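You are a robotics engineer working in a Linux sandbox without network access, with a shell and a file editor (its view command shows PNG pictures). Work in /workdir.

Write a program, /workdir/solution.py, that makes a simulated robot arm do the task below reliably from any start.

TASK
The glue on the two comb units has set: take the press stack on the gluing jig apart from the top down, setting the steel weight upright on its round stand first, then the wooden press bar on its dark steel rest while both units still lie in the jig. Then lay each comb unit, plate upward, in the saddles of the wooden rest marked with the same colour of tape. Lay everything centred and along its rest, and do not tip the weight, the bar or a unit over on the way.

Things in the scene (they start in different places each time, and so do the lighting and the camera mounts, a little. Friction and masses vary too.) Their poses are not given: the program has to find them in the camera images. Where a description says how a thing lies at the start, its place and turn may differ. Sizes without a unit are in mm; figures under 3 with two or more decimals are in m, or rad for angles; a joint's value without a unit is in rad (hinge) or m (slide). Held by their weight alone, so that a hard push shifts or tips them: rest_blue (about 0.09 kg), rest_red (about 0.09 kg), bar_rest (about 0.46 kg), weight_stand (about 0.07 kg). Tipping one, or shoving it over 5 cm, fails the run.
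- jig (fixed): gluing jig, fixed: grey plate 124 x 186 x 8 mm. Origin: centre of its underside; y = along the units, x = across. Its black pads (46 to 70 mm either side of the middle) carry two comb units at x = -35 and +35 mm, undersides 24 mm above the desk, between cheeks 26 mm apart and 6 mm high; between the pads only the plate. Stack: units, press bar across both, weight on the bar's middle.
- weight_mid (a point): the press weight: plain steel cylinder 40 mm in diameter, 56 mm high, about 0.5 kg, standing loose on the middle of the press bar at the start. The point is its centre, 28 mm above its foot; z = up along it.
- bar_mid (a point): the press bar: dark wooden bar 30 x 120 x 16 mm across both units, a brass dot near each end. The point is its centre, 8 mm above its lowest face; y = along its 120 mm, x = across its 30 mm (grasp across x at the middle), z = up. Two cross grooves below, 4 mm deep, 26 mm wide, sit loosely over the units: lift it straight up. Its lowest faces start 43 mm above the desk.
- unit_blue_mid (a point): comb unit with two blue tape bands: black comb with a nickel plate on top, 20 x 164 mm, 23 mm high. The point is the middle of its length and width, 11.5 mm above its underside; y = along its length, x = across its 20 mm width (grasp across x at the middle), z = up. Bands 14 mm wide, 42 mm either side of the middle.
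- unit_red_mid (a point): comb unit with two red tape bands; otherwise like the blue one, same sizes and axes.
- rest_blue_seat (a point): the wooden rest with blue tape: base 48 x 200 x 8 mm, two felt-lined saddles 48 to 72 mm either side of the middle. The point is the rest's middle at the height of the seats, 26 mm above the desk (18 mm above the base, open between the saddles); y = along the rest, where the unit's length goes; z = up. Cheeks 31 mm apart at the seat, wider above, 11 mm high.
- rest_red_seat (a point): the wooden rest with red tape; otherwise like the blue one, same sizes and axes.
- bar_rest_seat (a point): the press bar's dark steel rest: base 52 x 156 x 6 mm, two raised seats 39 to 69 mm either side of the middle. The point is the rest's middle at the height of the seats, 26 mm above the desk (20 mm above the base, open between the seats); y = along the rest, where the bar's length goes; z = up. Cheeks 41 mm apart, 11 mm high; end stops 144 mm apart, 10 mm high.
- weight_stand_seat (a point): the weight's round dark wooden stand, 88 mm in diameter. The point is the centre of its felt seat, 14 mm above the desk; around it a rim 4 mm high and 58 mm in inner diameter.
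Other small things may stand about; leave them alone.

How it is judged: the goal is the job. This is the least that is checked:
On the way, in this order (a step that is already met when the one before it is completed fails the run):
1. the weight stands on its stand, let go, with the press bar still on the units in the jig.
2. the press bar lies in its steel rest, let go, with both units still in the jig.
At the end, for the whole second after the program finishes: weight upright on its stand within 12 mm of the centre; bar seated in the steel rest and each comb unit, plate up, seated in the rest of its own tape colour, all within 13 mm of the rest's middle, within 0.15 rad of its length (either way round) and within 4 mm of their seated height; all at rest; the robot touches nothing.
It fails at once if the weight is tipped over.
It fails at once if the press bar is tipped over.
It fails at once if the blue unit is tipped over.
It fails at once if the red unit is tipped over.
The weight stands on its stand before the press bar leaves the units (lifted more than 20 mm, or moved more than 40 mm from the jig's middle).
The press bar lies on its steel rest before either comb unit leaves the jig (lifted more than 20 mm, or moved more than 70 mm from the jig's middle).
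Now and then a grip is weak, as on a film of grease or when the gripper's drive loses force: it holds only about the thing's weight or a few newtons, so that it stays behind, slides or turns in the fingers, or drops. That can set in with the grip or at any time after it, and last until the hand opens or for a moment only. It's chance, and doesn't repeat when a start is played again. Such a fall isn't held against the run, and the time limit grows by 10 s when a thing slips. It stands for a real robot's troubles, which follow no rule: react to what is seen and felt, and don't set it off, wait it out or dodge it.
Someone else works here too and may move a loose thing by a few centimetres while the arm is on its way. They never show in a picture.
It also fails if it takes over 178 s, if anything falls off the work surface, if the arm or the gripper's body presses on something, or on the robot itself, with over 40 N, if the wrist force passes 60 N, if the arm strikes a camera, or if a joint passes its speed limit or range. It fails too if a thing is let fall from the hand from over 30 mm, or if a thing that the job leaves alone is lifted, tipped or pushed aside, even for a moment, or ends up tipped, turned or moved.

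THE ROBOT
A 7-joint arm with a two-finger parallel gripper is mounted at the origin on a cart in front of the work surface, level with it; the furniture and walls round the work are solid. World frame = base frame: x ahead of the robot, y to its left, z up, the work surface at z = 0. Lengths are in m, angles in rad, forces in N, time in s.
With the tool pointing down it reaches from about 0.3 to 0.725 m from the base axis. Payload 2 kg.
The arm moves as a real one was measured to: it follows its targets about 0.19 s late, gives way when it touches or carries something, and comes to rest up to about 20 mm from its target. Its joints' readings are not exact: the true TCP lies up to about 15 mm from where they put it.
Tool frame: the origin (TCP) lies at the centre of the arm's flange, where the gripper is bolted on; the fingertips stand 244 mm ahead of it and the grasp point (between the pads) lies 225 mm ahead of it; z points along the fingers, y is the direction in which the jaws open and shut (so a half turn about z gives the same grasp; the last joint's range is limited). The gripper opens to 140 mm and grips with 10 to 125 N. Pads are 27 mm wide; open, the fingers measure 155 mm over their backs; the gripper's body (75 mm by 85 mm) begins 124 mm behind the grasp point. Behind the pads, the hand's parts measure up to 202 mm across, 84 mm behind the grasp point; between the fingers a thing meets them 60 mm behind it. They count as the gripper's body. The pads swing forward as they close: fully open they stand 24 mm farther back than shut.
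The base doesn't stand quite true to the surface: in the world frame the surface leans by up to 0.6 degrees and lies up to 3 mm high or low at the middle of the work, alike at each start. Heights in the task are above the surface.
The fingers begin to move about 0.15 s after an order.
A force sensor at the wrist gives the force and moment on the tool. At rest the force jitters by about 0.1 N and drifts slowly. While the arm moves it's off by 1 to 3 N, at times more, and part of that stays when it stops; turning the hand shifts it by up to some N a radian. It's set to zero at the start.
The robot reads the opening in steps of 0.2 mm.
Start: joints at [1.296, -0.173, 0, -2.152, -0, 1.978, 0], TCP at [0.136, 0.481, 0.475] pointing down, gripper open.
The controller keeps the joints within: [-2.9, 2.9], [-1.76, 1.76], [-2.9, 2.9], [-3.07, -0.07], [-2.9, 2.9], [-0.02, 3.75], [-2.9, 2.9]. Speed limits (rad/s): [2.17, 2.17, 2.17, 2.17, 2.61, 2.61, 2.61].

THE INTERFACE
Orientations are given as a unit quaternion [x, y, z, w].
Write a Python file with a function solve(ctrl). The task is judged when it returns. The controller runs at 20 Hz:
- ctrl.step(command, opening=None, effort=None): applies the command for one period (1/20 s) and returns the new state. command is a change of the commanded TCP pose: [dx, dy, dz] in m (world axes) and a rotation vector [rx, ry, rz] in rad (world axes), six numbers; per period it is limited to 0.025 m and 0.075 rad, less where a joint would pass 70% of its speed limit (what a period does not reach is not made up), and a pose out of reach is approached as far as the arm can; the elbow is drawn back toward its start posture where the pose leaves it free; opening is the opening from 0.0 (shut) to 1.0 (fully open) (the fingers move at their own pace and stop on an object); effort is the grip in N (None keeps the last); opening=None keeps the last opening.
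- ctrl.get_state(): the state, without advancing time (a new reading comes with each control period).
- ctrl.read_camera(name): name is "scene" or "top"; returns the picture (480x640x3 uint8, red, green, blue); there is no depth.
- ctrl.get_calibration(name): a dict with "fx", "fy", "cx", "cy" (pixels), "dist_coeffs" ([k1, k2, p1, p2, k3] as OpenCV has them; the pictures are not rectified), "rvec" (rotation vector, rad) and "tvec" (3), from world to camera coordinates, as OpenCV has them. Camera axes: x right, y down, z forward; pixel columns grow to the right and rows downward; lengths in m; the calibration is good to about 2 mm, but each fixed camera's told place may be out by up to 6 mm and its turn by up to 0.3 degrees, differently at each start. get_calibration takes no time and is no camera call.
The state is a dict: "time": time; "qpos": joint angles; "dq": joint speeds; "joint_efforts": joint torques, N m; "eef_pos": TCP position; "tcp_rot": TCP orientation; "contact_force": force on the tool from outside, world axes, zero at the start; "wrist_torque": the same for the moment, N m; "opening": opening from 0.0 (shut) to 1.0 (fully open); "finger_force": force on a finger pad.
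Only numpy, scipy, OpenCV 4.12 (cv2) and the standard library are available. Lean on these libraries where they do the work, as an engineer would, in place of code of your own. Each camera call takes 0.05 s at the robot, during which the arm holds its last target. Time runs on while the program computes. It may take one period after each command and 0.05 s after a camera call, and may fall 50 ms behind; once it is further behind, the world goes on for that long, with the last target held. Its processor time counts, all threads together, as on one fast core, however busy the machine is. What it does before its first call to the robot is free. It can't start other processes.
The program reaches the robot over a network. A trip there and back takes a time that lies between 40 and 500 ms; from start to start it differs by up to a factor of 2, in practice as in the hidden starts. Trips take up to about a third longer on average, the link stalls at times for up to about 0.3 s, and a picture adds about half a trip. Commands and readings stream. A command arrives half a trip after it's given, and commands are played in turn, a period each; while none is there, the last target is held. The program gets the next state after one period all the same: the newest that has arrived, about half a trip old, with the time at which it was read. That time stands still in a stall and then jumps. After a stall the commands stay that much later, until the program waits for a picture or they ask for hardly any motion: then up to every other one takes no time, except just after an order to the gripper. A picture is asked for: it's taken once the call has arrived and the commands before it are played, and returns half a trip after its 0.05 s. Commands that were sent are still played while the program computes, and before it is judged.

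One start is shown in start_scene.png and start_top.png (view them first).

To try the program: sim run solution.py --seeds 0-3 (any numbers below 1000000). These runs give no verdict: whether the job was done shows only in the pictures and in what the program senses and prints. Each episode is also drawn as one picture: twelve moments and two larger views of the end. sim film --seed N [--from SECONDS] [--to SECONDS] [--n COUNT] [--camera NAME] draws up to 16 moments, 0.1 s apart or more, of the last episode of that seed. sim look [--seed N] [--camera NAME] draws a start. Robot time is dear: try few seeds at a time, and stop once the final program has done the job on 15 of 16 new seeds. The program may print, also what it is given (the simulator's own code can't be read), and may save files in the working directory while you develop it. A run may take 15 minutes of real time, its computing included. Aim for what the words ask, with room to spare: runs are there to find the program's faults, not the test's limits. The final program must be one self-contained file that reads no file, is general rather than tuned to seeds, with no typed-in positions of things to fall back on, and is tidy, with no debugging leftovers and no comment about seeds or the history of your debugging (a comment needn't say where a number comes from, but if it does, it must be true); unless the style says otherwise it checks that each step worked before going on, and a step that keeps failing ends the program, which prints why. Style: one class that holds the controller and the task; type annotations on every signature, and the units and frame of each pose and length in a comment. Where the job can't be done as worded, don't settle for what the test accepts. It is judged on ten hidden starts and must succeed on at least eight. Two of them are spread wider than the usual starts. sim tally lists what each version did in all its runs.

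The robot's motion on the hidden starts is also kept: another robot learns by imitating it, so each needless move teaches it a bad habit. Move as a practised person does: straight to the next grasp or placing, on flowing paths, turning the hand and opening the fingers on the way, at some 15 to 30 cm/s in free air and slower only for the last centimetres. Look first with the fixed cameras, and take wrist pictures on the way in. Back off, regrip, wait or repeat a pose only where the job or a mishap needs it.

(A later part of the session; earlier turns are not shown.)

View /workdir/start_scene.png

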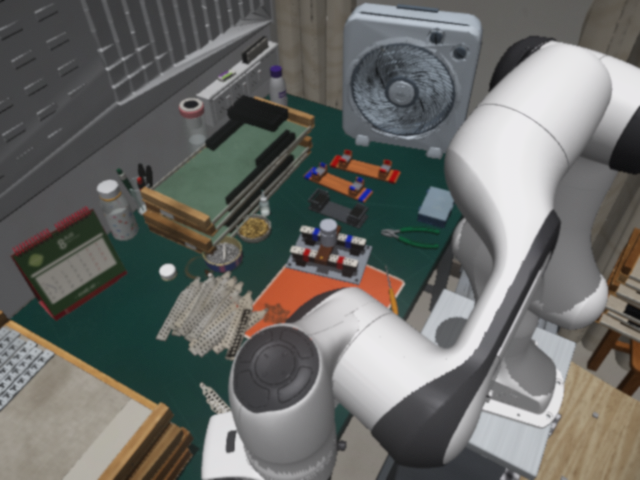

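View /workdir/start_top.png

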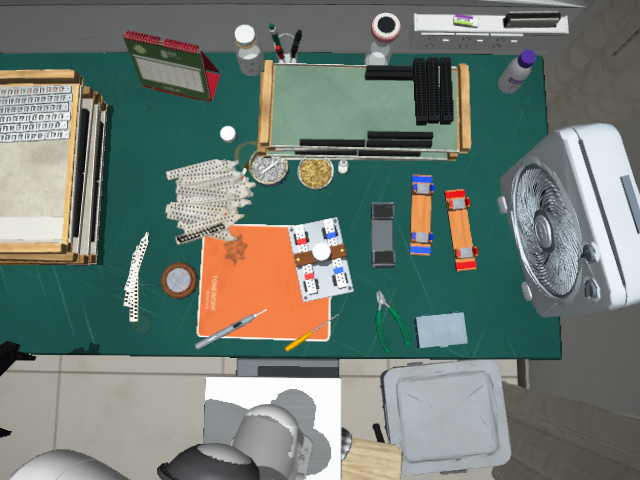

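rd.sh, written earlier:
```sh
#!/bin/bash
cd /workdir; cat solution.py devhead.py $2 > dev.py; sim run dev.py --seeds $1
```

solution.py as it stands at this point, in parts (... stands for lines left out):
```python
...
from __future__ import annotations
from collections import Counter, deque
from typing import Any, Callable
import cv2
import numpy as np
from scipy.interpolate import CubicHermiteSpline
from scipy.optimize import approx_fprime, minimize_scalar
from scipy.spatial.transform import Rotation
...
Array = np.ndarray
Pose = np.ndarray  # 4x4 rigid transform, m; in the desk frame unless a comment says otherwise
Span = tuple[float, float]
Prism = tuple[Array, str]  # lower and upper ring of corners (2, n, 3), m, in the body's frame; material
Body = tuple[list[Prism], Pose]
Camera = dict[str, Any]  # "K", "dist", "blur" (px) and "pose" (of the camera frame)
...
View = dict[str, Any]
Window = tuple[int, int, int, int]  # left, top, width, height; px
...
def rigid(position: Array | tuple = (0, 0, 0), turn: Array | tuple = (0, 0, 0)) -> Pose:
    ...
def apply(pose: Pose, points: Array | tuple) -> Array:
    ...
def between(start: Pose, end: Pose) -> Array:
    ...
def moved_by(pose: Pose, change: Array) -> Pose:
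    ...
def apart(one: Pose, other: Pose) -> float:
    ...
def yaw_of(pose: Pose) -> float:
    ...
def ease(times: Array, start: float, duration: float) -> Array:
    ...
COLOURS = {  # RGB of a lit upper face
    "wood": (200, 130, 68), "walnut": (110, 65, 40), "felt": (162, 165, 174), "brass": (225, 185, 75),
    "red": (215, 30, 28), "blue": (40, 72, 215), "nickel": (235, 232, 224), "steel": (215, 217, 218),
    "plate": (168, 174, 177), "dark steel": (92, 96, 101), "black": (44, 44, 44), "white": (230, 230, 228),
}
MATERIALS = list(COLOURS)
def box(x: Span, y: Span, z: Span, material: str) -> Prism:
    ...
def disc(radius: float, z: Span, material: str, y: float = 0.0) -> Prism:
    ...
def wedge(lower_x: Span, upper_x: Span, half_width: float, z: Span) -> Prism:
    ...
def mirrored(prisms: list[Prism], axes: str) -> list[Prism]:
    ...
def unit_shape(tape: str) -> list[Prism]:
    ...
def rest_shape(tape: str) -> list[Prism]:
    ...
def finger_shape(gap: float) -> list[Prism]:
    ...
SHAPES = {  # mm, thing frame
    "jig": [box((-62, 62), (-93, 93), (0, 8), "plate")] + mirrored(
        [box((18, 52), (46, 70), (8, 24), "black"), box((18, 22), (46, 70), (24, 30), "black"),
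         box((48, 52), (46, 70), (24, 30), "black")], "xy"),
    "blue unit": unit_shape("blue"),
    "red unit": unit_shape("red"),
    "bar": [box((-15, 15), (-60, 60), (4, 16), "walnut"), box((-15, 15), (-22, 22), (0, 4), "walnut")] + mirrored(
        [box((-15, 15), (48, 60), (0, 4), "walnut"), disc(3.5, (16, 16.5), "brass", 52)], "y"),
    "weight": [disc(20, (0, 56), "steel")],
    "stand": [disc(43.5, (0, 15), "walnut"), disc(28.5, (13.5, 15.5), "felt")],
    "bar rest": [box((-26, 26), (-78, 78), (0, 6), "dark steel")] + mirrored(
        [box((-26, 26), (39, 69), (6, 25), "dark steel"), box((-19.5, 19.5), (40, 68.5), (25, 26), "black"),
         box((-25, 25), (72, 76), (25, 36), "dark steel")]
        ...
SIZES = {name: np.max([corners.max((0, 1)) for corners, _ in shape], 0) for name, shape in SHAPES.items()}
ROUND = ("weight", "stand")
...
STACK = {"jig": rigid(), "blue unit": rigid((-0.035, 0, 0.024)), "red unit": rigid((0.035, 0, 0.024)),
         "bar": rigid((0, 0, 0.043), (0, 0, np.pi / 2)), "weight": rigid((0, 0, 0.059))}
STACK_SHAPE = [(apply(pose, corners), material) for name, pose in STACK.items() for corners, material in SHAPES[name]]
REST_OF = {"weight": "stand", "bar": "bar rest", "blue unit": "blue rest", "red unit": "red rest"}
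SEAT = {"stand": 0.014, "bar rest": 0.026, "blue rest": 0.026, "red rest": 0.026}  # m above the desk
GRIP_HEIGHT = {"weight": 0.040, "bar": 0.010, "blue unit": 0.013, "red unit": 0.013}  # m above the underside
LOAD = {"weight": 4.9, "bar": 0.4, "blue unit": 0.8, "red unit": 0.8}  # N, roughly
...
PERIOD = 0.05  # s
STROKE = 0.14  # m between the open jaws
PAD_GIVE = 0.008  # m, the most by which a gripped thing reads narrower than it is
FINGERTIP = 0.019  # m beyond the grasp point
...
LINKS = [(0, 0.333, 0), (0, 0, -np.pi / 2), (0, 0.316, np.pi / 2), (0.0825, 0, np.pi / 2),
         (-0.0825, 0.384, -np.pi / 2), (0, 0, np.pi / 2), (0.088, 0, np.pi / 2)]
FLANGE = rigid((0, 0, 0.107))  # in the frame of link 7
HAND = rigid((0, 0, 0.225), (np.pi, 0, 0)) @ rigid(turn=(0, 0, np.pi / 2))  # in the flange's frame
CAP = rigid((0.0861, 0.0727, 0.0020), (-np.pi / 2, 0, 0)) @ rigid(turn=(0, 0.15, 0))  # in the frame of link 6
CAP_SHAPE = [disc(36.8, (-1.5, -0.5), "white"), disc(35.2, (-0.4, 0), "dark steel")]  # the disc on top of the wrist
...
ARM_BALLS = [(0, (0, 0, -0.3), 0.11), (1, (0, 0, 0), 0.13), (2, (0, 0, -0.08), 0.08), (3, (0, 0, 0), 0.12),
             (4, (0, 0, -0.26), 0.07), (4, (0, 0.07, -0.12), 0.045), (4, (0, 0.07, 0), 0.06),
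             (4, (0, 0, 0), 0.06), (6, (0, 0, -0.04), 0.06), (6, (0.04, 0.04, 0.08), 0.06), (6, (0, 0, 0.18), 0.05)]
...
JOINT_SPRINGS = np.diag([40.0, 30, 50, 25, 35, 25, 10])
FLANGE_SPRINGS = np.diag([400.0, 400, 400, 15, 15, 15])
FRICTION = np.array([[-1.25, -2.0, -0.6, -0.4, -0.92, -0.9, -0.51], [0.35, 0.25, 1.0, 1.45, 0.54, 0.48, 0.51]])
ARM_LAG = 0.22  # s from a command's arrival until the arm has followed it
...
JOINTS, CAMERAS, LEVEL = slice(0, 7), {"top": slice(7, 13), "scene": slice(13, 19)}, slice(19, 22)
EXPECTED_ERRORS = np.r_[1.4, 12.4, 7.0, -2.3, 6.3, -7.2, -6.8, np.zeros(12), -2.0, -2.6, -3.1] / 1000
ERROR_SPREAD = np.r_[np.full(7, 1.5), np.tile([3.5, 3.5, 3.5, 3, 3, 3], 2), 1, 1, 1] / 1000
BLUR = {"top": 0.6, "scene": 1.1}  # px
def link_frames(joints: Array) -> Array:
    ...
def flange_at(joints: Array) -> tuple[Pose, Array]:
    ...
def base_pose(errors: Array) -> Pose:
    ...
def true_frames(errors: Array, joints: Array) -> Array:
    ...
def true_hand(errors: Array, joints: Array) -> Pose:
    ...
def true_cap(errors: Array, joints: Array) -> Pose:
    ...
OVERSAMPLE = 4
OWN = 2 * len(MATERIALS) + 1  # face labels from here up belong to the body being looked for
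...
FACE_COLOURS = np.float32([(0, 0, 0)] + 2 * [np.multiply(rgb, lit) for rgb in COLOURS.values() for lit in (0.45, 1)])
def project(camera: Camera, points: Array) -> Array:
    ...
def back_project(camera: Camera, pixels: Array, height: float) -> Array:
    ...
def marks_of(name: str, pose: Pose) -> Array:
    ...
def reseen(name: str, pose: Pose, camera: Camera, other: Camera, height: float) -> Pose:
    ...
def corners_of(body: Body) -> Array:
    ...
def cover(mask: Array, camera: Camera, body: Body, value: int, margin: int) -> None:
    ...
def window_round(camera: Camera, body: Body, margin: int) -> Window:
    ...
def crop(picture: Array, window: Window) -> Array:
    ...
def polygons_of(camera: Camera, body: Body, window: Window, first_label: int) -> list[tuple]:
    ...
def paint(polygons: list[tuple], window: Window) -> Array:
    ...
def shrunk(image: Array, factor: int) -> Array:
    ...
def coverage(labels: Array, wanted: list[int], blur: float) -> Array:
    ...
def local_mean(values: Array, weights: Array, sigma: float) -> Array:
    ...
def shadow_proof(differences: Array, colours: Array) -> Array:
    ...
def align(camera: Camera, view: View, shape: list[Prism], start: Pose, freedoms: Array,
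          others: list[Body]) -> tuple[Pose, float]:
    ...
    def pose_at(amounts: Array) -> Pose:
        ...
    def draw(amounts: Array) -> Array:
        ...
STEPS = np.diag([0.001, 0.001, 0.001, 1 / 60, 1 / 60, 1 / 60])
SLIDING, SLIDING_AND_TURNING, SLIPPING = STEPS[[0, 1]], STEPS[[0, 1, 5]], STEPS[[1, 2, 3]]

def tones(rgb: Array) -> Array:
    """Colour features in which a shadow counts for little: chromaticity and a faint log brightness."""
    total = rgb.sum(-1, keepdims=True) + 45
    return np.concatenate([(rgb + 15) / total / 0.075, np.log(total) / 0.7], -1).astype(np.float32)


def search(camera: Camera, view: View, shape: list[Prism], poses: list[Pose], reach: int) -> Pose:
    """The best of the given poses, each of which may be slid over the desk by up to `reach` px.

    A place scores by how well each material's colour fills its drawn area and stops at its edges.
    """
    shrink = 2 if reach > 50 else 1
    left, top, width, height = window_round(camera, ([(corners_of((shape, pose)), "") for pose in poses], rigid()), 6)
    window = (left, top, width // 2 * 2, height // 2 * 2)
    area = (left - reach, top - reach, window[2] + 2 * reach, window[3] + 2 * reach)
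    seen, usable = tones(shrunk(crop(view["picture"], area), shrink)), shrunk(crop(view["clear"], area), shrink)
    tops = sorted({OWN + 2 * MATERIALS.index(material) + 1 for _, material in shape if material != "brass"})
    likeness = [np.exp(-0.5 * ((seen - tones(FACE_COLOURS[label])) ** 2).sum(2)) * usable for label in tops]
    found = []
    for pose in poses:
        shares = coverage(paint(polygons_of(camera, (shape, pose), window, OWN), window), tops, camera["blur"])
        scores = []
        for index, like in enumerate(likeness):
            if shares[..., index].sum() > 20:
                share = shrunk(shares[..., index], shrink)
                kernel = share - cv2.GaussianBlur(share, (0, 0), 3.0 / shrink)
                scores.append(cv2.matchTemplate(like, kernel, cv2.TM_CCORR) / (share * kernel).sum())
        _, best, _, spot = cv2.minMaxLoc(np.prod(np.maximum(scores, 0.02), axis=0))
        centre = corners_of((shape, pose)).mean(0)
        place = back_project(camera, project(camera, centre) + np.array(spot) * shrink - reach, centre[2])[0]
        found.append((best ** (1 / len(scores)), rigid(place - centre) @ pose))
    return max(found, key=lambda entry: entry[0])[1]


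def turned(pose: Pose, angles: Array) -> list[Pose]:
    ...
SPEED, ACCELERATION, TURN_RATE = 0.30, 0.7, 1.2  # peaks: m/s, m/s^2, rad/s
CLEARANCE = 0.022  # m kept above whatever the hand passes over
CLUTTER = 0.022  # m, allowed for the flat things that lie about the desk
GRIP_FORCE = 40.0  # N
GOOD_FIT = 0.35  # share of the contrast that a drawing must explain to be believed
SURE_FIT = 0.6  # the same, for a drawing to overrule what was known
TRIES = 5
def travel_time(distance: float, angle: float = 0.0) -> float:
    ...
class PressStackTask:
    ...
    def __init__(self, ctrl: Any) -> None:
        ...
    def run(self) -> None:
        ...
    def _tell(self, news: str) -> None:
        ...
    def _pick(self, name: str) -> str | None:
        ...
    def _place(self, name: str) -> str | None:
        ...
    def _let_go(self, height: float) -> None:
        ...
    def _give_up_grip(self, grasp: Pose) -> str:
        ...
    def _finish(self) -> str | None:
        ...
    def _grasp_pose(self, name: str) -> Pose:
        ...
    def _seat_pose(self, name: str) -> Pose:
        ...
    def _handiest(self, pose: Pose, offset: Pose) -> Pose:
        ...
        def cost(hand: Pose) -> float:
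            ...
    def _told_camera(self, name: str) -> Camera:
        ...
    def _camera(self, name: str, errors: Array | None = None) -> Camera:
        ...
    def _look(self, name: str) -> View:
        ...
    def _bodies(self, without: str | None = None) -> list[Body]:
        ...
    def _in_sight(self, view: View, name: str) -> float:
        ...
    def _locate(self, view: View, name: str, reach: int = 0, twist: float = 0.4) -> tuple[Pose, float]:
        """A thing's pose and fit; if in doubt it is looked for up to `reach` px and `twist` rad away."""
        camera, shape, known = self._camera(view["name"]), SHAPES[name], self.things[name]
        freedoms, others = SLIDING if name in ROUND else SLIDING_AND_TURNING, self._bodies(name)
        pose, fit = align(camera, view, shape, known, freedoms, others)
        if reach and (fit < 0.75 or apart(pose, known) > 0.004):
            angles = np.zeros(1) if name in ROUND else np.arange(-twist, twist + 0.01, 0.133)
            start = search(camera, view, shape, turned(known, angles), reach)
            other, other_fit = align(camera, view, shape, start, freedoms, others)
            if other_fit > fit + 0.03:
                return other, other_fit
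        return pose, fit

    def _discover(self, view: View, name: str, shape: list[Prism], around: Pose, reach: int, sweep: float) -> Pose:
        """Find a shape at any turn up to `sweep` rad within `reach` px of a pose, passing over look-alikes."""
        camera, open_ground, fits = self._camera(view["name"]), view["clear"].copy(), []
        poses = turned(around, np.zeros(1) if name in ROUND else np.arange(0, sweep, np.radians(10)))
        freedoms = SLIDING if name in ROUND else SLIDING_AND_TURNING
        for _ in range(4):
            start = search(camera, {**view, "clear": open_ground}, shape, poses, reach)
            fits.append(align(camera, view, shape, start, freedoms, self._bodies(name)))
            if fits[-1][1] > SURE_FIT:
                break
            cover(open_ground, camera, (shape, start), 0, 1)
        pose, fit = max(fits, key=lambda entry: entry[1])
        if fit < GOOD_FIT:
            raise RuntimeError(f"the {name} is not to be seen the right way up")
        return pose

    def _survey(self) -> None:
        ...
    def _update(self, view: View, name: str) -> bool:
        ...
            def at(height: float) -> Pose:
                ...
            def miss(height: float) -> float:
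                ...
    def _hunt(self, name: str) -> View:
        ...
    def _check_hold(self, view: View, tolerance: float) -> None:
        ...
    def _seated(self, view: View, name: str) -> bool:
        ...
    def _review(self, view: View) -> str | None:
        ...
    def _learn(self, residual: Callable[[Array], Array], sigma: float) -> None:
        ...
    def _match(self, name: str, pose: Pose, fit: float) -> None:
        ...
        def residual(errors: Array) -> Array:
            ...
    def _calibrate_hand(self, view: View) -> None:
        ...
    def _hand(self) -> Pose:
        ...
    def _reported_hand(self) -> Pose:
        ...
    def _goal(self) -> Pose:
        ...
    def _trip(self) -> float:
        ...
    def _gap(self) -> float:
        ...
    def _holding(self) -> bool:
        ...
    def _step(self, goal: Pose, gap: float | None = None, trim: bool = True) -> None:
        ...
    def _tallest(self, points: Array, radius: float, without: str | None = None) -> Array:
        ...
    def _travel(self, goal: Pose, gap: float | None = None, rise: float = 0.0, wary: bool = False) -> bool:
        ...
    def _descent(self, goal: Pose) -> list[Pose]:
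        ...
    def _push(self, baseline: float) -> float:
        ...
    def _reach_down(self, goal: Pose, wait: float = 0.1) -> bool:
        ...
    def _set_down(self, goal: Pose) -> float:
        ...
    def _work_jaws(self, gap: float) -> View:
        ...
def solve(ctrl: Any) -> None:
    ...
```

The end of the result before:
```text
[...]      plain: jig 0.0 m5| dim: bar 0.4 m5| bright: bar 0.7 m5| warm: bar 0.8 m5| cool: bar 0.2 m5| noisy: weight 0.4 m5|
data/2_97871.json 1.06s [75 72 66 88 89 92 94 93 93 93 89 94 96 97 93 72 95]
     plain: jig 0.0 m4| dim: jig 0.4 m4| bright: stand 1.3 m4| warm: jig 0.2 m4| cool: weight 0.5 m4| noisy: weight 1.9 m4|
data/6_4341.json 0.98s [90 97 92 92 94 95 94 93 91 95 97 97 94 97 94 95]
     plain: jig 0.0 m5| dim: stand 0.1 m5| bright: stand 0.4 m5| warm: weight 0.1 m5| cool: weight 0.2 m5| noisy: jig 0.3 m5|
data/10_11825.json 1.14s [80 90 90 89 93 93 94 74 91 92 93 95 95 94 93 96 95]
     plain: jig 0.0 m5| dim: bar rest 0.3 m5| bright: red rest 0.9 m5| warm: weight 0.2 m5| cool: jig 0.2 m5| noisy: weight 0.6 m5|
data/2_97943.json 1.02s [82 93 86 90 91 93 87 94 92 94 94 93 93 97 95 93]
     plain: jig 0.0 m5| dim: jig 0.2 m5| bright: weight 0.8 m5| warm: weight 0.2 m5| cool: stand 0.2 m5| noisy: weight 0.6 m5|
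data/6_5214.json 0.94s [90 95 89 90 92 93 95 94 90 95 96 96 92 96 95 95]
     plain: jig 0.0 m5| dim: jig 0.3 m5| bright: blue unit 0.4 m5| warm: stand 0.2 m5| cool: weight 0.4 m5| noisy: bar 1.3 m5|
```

```bash
cd /workdir; python3 - <<'E'
s=open('solution.py').read()
def rep(a,b,n=1):
    global s
    assert s.count(a)>=1,a
    s=s.replace(a,b)
rep('''poses: list[Pose], reach: int) -> Pose:
    """The best of the given poses, each of which may be slid over the desk by up to `reach` px.''','''poses: list[Pose], reach: int) -> tuple[Pose, float]:
    """The best of the given poses, each of which may be slid over the desk by up to `reach` px, and its score.''')
rep("found.append((best ** (1 / len(scores)), rigid(place - centre) @ pose))","found.append((rigid(place - centre) @ pose, best ** (1 / len(scores))))")
rep("return max(found, key=lambda entry: entry[0])[1]","return max(found, key=lambda entry: entry[1])")
rep("start = search(camera, view, shape, turned(known","start, _ = search(camera, view, shape, turned(known")
rep('''view["clear"].copy(), []''','''view["clear"].copy(), []
        best_score = 0.0''')
rep('''            start = search(camera, {**view, "clear": open_ground}, shape, poses, reach)
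''','''            start, score = search(camera, {**view, "clear": open_ground}, shape, poses, reach)
            best_score = max(best_score, score)
            if score < 0.5 * best_score:  # the colours are wrong, which `align` would overlook
                break
''')
open('solution.py','w').write(s)
E
cat > hook.py <<'E'
def HOOK(ctrl,T,me):
    k=int(abs(ctrl.get_calibration('top')['tvec'][0])*1e6)
    plan=[{'weight':.5,'bar':.35},{'weight':.25,'red unit':.4},{'bar':.6,'blue unit':.25},{'weight':.8,'blue unit':.7,'red unit':.93}][k%4];print(plan)
    class P:
        n=0;o=None
        def __getattr__(s,a): return getattr(ctrl,a)
        def step(s,c,o=None,e=None):
            t=me[0]
            if t.held in plan:
                g=t._goal()[:2,3];r=t.things[REST_OF[t.held]][:2,3];j=t.things['jig'][:2,3]
                if 1-np.linalg.norm(g-r)/np.linalg.norm(j-r)>plan[t.held]: s.n=4;s.o=(2*SIZES[t.held][0]+.004)/.14;del plan[t.held]
            if s.n: s.n-=1;o=s.o if s.n else 0.
            return ctrl.step(c,o,e)
    return P()
E
mkdir -p old; mv logs/* old/; ./rd.sh 7-10 hook.py
```

```text
seed 7: ran (66.09 s, 1.93 s of it while the program computed)
  peaks (forces smoothed over 0.04 s; joint_speed as a share of its limit): {'wrist_N': 9.47, 'joint_speed': 0.48}
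  printed:
    {'bar': 0.6, 'blue unit': 0.25}
    At 19.1 s the bar slipped out of the fingers.
    At 42.2 s the blue unit slipped out of the fingers.
    Done: the weight, the bar and both units are on their rests.
    log 15114
seed 8: ran (39.8 s, 1.07 s of it while the program computed)
  peaks (forces smoothed over 0.04 s; joint_speed as a share of its limit): {'wrist_N': 14.6, 'joint_speed': 0.28}
  printed:
    {'weight': 0.25, 'red unit': 0.4}
    At 9.5 s the weight slipped out of the fingers.
    At 16.3 s the jaws closed to 56 mm on the weight.
    At 24.4 s the jaws closed to 54 mm on the weight.
    At 30.9 s the fingers met something on the way down to the weight.
    At 37.9 s the jaws closed to 48 mm on the weight.
    Stopped: the step with the weight keeps failing
    log 95797
seed 9: ran (70.88 s, 1.67 s of it while the program computed)
  peaks (forces smoothed over 0.04 s; joint_speed as a share of its limit): {'wrist_N': 8.53, 'joint_speed': 0.3}; upsets: ['weight_stand was moved 22 mm at 3.6 s']
  printed:
    {'weight': 0.5, 'bar': 0.35}
    At 9.5 s the weight slipped out of the fingers.
    At 27.5 s the bar slipped out of the fingers.
    At 35.9 s the bar slipped out of the fingers.
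    At 59.0 s the grip on the blue unit is weak.
    Done: the weight, the bar and both units are on their rests.
    log 85656
seed 10: ran (51.08 s, 1.16 s of it while the program computed)
  peaks (forces smoothed over 0.04 s; joint_speed as a share of its limit): {'wrist_N': 8.5, 'joint_speed': 0.31}
  printed:
    {'weight': 0.5, 'bar': 0.35}
    At 9.2 s the weight slipped out of the fingers.
    At 16.6 s the jaws closed to 47 mm on the weight.
    At 23.6 s the jaws closed to 44 mm on the weight.
    At 38.9 s the weight does not look seated on the stand.
    At 42.2 s the weight is not where it was.
    At 49.3 s the jaws closed to 0 mm on the weight.
    Stopped: the step with the weight keeps failing
    log 05580
seed 7 drawn, picture: /workdir/pics/film_30_7.png
seed 8 drawn, picture: /workdir/pics/film_30_8.png
seed 9 drawn, picture: /workdir/pics/film_30_9.png
seed 10 drawn, picture: /workdir/pics/film_30_10.png
4 run
```

```bash
cd /workdir; cat > drops.py <<'E'
import pickle,sys,cv2,numpy as np,ov
rows=[]
for a in sys.argv[1:]:
    f,*idx=a.split(',');L=pickle.load(open('logs/%s.pkl'%f,'rb'));V=L['views']
    for i in idx:
        i=int(i);w=dict(V[i]);nx=V[i+1];t=ov.task(L,nx);cam=t._camera('top');u=ov.S.project(cam,t._hand()[:3,3]*[1,1,0])[0].astype(int)-55
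        im=cv2.resize(ov.S.crop(w['picture'],(*u,110,110)).astype(np.uint8)[...,::-1],None,fx=3,fy=3,interpolation=cv2.INTER_CUBIC)
        rows.append(np.vstack([im,ov.tile(L,nx,110,3)]))
cv2.imwrite('z.png',np.hstack(rows))
E
for f in 15114 95797 85656 05580; do echo $f; grep -vE "learn|^  0\." logs/$f.txt | awk '$1>7' | cut -c1-90 | head -48; done
```

```text
15114
  7.5 look top #4 err [ 0.1 -0.7  0.1 -2.3  4.   0.3]
  7.6 jaws 37.4 ff 32.3 F [-5.4  2.1 25.2]
  7.6    locate top stand fit 0.95 d [0.  0.1 0. ]
 10.1 look scene #5 err [-1.7 -2.2 -0.2 -1.9 -3.1  4.3]
 10.1    locate scene stand fit 0.90 d [0.9 0.3 0. ]
 11.7 set_down weight err [ 0.7 -0.2 -0.4 -0.6 -2.9 -0.3]
 12.3 look top #6 err [ 1.6  0.6  0.3  1.4 -6.3 -0.5]
 12.4 jaws 69.8 ff 0.0 F [0.  0.  0.2]
 15.0 look scene #7 err [-6.3  2.3  1.2  6.6  2.5 -4. ]
 15.0    locate scene bar fit 0.87 d [-0.5 -0.1  3.5]
 16.4 reach_down True err [-0.6  0.2  6.6  1.8  2.4  0.1]
 16.9 look top #8 err [-0.1 -0.2 -0.2 -0.3  2.9  0.3]
 16.9 jaws 28.5 ff 39.5 F [-0.1  0.1 -0.5]
 16.9    locate top weight fit 0.95 d [ 2.1 -0.8  0. ]
 16.9    locate top stand fit 0.94 d [-0.4 -1.1  0. ]
 16.9    locate top bar rest fit 0.93 d [-0.   0.  -0.2]
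 21.8 look top #9 err [ -2.6  -1.2   1.5 -10.3   3.4   4.2]
 24.3 look scene #10 err [-1.  -2.3 -1.5 -7.1 -3.2 15.1]
 24.3    locate scene bar fit 0.85 d [-10.5  18.1   0.9]
 26.1 reach_down True err [ 0.  -0.   5.   0.5  1.7 -3.9]
 26.6 look top #11 err [ 1.3 -1.4  2.3 -2.1 -2.7 -4.3]
 26.6 jaws 27.8 ff 41.0 F [-1.2 -1.7  1.6]
 29.4 look scene #12 err [ -1.4   3.   -2.8   8.7  -6.  -19.9]
 29.4    hold fit 0.93 [  4.7   1.5  -5.6   0.5   4.  -30.6]
 29.4    locate scene bar rest fit -0.16 d [ -0.5  -0.1 -19. ]
 32.1 look top #13 err [-2.7  0.8  1.7 -7.6  8.2  9.1]
 34.2 look scene #14 err [-4.1  2.1 -2.9  3.4  0.2 -5.4]
 34.2    hold fit 0.28 [ 3.   8.5  3.5 -0.5 -5.3  0.2]
 34.2    hold fit 0.33 [ 2.9  8.5  3.6 -0.3 -0.   0.2]
 34.2    hold fit 0.31 [ 3.   8.5  3.4 -0.5 -6.9  0.2]
 34.2    hold fit 0.31 [ 3.   8.5  3.4 -0.5 -6.5  0.2]
 34.2    hold fit 0.30 [ 3.   8.5  3.4 -0.4 -3.7  0.2]
 34.2    hold fit 0.01 [  1.3   8.6  -4.4   5.1 156.1   1. ]
 34.2    locate scene bar rest fit 0.14 d [ -0.6   0.1 -17.3]
 36.3 set_down bar err [ 0.3  1.6  5.2  1.8 -0.7 -0.1]
 36.7 look top #15 err [ 1.4  2.1  0.8  1.3 -2.7  2.6]
 36.7 jaws 58.1 ff 0.0 F [-0.3 -1.1  0.2]
 38.8 look scene #16 err [ 0.7 -0.7  1.9 -2.7  6.2  5.3]
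 38.8    locate scene blue unit fit 0.91 d [-0.1 -0.9  4.9]
 40.3 reach_down True err [-0.1 -0.5  4.2  3.   1.2  0.4]
 40.7 look top #17 err [ 0.4  0.  -0.4  2.5  1.4  1.6]
 40.8 jaws 18.0 ff 39.2 F [-0.5 -0.9  1.1]
 40.8    locate top bar fit 0.96 d [5.9 1.4 5. ]
 40.8    locate top bar rest fit 0.95 d [-0.1  0.   0.8]
 40.8    locate top blue rest fit 0.92 d [ 0.   0.1 -0.7]
 45.1 look top #18 err [ -2.9   0.    0.5 -10.3   5.5   7.6]
 47.2 look scene #19 err [ 0.3 -0.6 -1.5  4.   2.6 -5.6]
 47.2    locate scene blue unit fit 0.76 d [ 1.1 -0.7  3.3]
95797
  7.3 reach_down True err [ 0.1  0.3 11.3  1.6  3.3  0.3]
  7.9 look top #4 err [ 0.3 -0.5 -0.3 -2.   3.2  0.4]
  8.0 jaws 37.2 ff 40.1 F [ 0.9  0.2 -0.5]
 11.7 look top #5 err [ 2.  -3.5 -0.3 -2.8 -6.4  0.9]
 13.6 look scene #6 err [-2.3  0.3 -0.   6.5  4.4 -9.5]
 13.6    locate scene weight fit 0.64 d [5.7 2.8 0. ]
 15.1 reach_down True err [-0.6 -0.2 10.7 -2.6  0.3  0.9]
 15.7 look top #7 err [  6.7   1.9   5.5   5.3 -18.6   0.4]
 15.7 jaws 56.1 ff 38.2 F [ 0.8 -0.7  3.9]
 16.3 look top #8 err [  3.9   1.1   2.    2.5 -11.8   1. ]
 16.3 jaws 70.0 ff 0.7 F [ 1.4 -0.1  0.8]
 19.1 look top #9 err [-3.8 -2.3 -2.  -0.3 -0.8 -5.1]
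 21.8 look scene #10 err [-1.4 -0.3 -1.4 -0.8  6.8  3. ]
 21.8    locate scene weight fit 0.82 d [6.4 2.7 0. ]
 23.2 reach_down True err [-0.2 -0.6 12.4 -1.1 -0.4 -0.3]
 23.8 look top #11 err [  7.1   2.    7.3   4.5 -20.4   1.6]
 23.8 jaws 54.3 ff 36.8 F [-0.1 -1.   4.5]
 24.4 look top #12 err [  4.1   1.1   3.9   2.6 -12.5   0.8]
 24.4 jaws 70.0 ff 0.0 F [-0.1  0.2 -0.5]
 27.2 look top #13 err [-5.   0.7 -0.3  4.4 -0.6 -4.9]
 28.9 look scene #14 err [-0.6  1.1  1.6 -3.1  4.8  7.6]
 28.9    locate scene weight fit 0.70 d [-12.6  33.    0. ]
 30.9 reach_down False err [  3.5  -0.9  18.4   2.6 -10.2  -3.4]
 33.5 look top #15 err [-3.1 -0.3 -3.1 -2.9  0.1  3.5]
 35.2 look scene #16 err [-0.5 -1.8 -0.4  1.2  4.1 -7.8]
 35.2    locate scene weight fit 0.80 d [-3.8 14.   0. ]
 36.8 reach_down True err [ 0.1 -1.2  7.9 -2.   0.6  0.5]
 37.4 look top #17 err [ 2.4 -0.3  2.  -0.7 -4.3  1. ]
 37.4 jaws 48.1 ff 37.6 F [ 0.8 -0.2  5.8]
 37.9 look top #18 err [ 1.4 -0.3  0.8 -1.1 -2.3  1.1]
 37.9 jaws 70.0 ff 0.0 F [ 0.1 -0.  -0.2]
85656
  7.1 reach_down True err [-0.1 -0.2  7.   0.   3.4 -0. ]
  7.7 look top #4 err [ 0.3 -0.5 -0.3 -2.   2.6  0.2]
  7.7 jaws 37.2 ff 40.0 F [ 0.9  0.3 -1.8]
 12.3 look top #5 err [-4.  -0.1 -0.2  6.8  0.2 -5.4]
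 14.7 look scene #6 err [-0.5  0.3 -2.  -2.5  4.4  4.7]
 14.7    locate scene weight fit 0.85 d [ 1.3 -0.1  0. ]
 16.1 reach_down True err [-0.3 -0.5 11.6  0.8 -0.5 -1.5]
 16.7 look top #7 err [-0.3  0.1  1.9  0.3  2.2 -0.4]
 16.8 jaws 37.2 ff 39.9 F [ 1.4  0.7 -3.2]
 18.7 look scene #8 err [-0.1  1.4  1.3 -4.9 -3.6  4.5]
 18.7    locate scene stand fit 0.81 d [-18.4  -9.5   0. ]
 20.4 set_down weight err [ 1.1 -0.4  0.3  3.  -3.3 -4.3]
 21.1 look top #9 err [ 1.6  1.2  0.1  7.3 -5.2 -1. ]
 21.1 jaws 70.0 ff 0.0 F [-0.  -0.  -0.2]
 23.4 look scene #10 err [-4.8 -0.4 -0.   1.2 -0.5 -2.9]
 23.4    locate scene bar fit 0.93 d [-0.7  1.6  5.7]
 24.8 reach_down True err [-1.   0.2 10.1  1.1  2.7 -0.1]
 25.5 look top #11 err [ 0.9  0.1  0.8  0.3 -0.7  0.3]
 25.5 jaws 28.5 ff 39.3 F [ 1.   0.  -0.7]
 25.5    locate scene weight fit 0.94 d [1.1 3.9 0. ]
 25.5    locate scene stand fit 0.87 d [-0.  -0.2  0. ]
 25.5    locate top bar rest fit 0.93 d [0.  0.  0.2]
 30.4 look top #12 err [ -2.5  -1.4   1.3 -11.1  -1.4   2.6]
 33.0 look scene #13 err [ 0.2  1.5 -2.2  3.   2.9 -5. ]
 33.0    locate scene bar fit 0.60 d [-0.1 -3.9 28.9]
 34.5 reach_down True err [-0.4  0.3  9.8  1.5 -0.4 -0.8]
 35.1 look top #14 err [ 0.1 -0.2  2.2  0.3 -0.5 -0.5]
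 35.1 jaws 27.6 ff 40.8 F [-0.7 -0.6  0.1]
 35.1    locate top bar rest fit 0.93 d [-0. -0.  0.]
 35.9 reach_down False err [  4.9   0.1  12.6   0.7 -11.5   0.5]
 37.2 look scene #15 err [-3.3  0.9 -0.3  4.   5.2  4.3]
 37.2    locate scene bar fit 0.61 d [-2.3  1.7 39.3]
 38.8 reach_down True err [-1.4 -1.1  7.9 -3.3  4.4 -0.1]
 39.4 look top #16 err [ 0.6 -0.7 -0.9 -2.8  0.5  1.5]
 39.4 jaws 27.8 ff 39.8 F [-0.6 -0.9  0.3]
 39.4    locate top bar rest fit 0.93 d [-0. -0.  0.]
 41.4 look scene #17 err [-3.  -2.1 -1.  -3.8 -2.8 11.3]
 41.4    hold fit 0.94 [  2.3   8.5  -4.9  -0.7 -22.8  25.9]
 41.4    locate scene bar rest fit 0.85 d [ -0.   -0.5 -11.3]
 43.0 set_down bar err [ 1.6  1.2  1.8  1.1 -0.8 -0.4]
 43.7 look top #18 err [ 1.8  0.6  0.   1.7 -3.9 -2.3]
 43.7 jaws 59.7 ff 0.0 F [-1.  -0.9 -0.4]
 46.0 look scene #19 err [-1.7  1.7  1.4 -1.4  2.9  3. ]
 46.0    locate scene red unit fit 0.94 d [  0.    0.7 -10.6]
 47.4 reach_down True err [-0.4 -1.1 11.3  0.4  0.7 -1.3]
 48.0 look top #20 err [ 0.5  0.1 -0.1  0.3  1.1  0.7]
 48.0 jaws 18.0 ff 38.9 F [-0.8 -1.3  0.7]
 48.0    locate top bar fit 0.96 d [  0.8   1.  -27.5]
05580
  7.4 look top #4 err [ 0.2 -0.9  0.1 -3.1  3.3  0.3]
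  7.4 jaws 37.2 ff 39.4 F [-3.8  0.   0.1]
  7.4    locate top stand fit 0.85 d [-0.1 -0.1  0. ]
 12.0 look top #5 err [-2.8  1.1 -0.4  5.1 -2.9 -5.3]
 14.1 look scene #6 err [-1.  -0.2 -0.1 -4.3  2.4  6. ]
 14.1    locate scene weight fit 0.70 d [-2.6 13.9  0. ]
 15.6 reach_down True err [ 0.1 -0.3  8.7  1.   1.  -1. ]
 16.1 look top #7 err [ 1.2  0.2  2.3  1.3 -0.4 -0.2]
 16.1 jaws 47.4 ff 33.0 F [-2.  -0.8  4.4]
 16.6 look top #8 err [ 1.6 -0.1  2.7  1.6 -1.6 -0.5]
 16.6 jaws 69.3 ff 0.0 F [-0.4 -0.3  0. ]
 19.1 look top #9 err [-5.4  2.   0.1  4.2 -3.1 -5. ]
 21.1 look scene #10 err [-1.2 -0.3  1.6 -5.6 -0.3  6.5]
 21.1    locate scene weight fit 0.64 d [-3.  15.3  0. ]
 22.6 reach_down True err [-0.1 -0.2  8.4  0.7  0.7 -1.3]
 23.1 look top #11 err [ 1.   0.3  1.9  1.1 -0.5 -0.2]
 23.1 jaws 44.2 ff 34.3 F [ 0.2 -0.7  2.5]
 23.6 look top #12 err [ 1.7  0.3  2.2  1.9 -2.5 -0.4]
 23.6 jaws 69.8 ff 0.0 F [-0.3 -0.3  0. ]
 26.1 look top #13 err [-5.   1.  -0.1  3.6 -2.4 -4.6]
 28.2 look scene #14 err [-1.   0.1 -0.  -5.5  0.9  6.8]
 28.2    locate scene weight fit 0.49 d [-2.6 15.4  0. ]
 29.7 reach_down True err [ 0.2  0.1 12.6  1.7 -0.2 -1.3]
 30.3 look top #15 err [ 0.4  0.1  2.1  0.8  1.2 -0.1]
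 30.3 jaws 41.7 ff 33.2 F [-4.3 -1.  19.2]
 32.0 look scene #16 err [-2.7  0.3 -0.2  3.2 -5.2  2.3]
 32.0    locate scene stand fit 0.57 d [1.2 2.  0. ]
 33.5 set_down weight err [ 1.2 -0.7  1.9 -1.2 -2.1 -0.6]
 34.0 look top #17 err [ 1.8 -0.5 -1.5 -0.3 -5.1  0.3]
 34.1 jaws 70.0 ff 0.0 F [ 0.  -0.8  0.3]
 36.5 look scene #18 err [-5.4  2.6  1.4  9.1  2.2 -7.9]
 36.5    locate scene bar fit 0.90 d [-0.4  1.1 -3.6]
 37.9 reach_down True err [-0.8  0.2  5.   0.7  2.7  0.1]
 38.3 look top #19 err [-0.  -0.1  0.  -0.5  2.5  0.3]
 38.4 jaws 28.5 ff 39.5 F [ 0.2 -0.4 -0.5]
 38.4    locate top weight fit 0.67 d [-10.5  16.3   0. ]
 38.4    locate top stand fit 0.73 d [-0.2 -0.4  0. ]
 38.8 look top #20 err [ 0.5 -0.2  0.3 -0.7  0.7  0.3]
 38.9 jaws 59.7 ff 0.0 F [-0.5 -0.3  0. ]
 40.1 look top #21 err [ -1.    1.    1.7   6.7 -11.8   1.9]
 40.1    locate top weight fit 0.68 d [0.1 1.  0. ]
 40.1    locate top stand fit 0.72 d [-0.1 -0.1  0. ]
 42.2 look scene #22 err [-1.8 -3.1 -1.2 -7.8  2.2  3.4]
 42.2    locate scene weight fit 0.26 d [  9.3 -13.9   0. ]
 44.5 look top #23 err [-3.9  1.5 -0.2  5.6 -1.9 -6.2]
 44.5    locate top weight fit 0.68 d [0.2 1.5 0. ]
 44.5    locate top stand fit 0.81 d [0.2 0.4 0. ]
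 46.5 look scene #24 err [-1.6 -1.9  1.  -5.1 -1.3  7.5]
```

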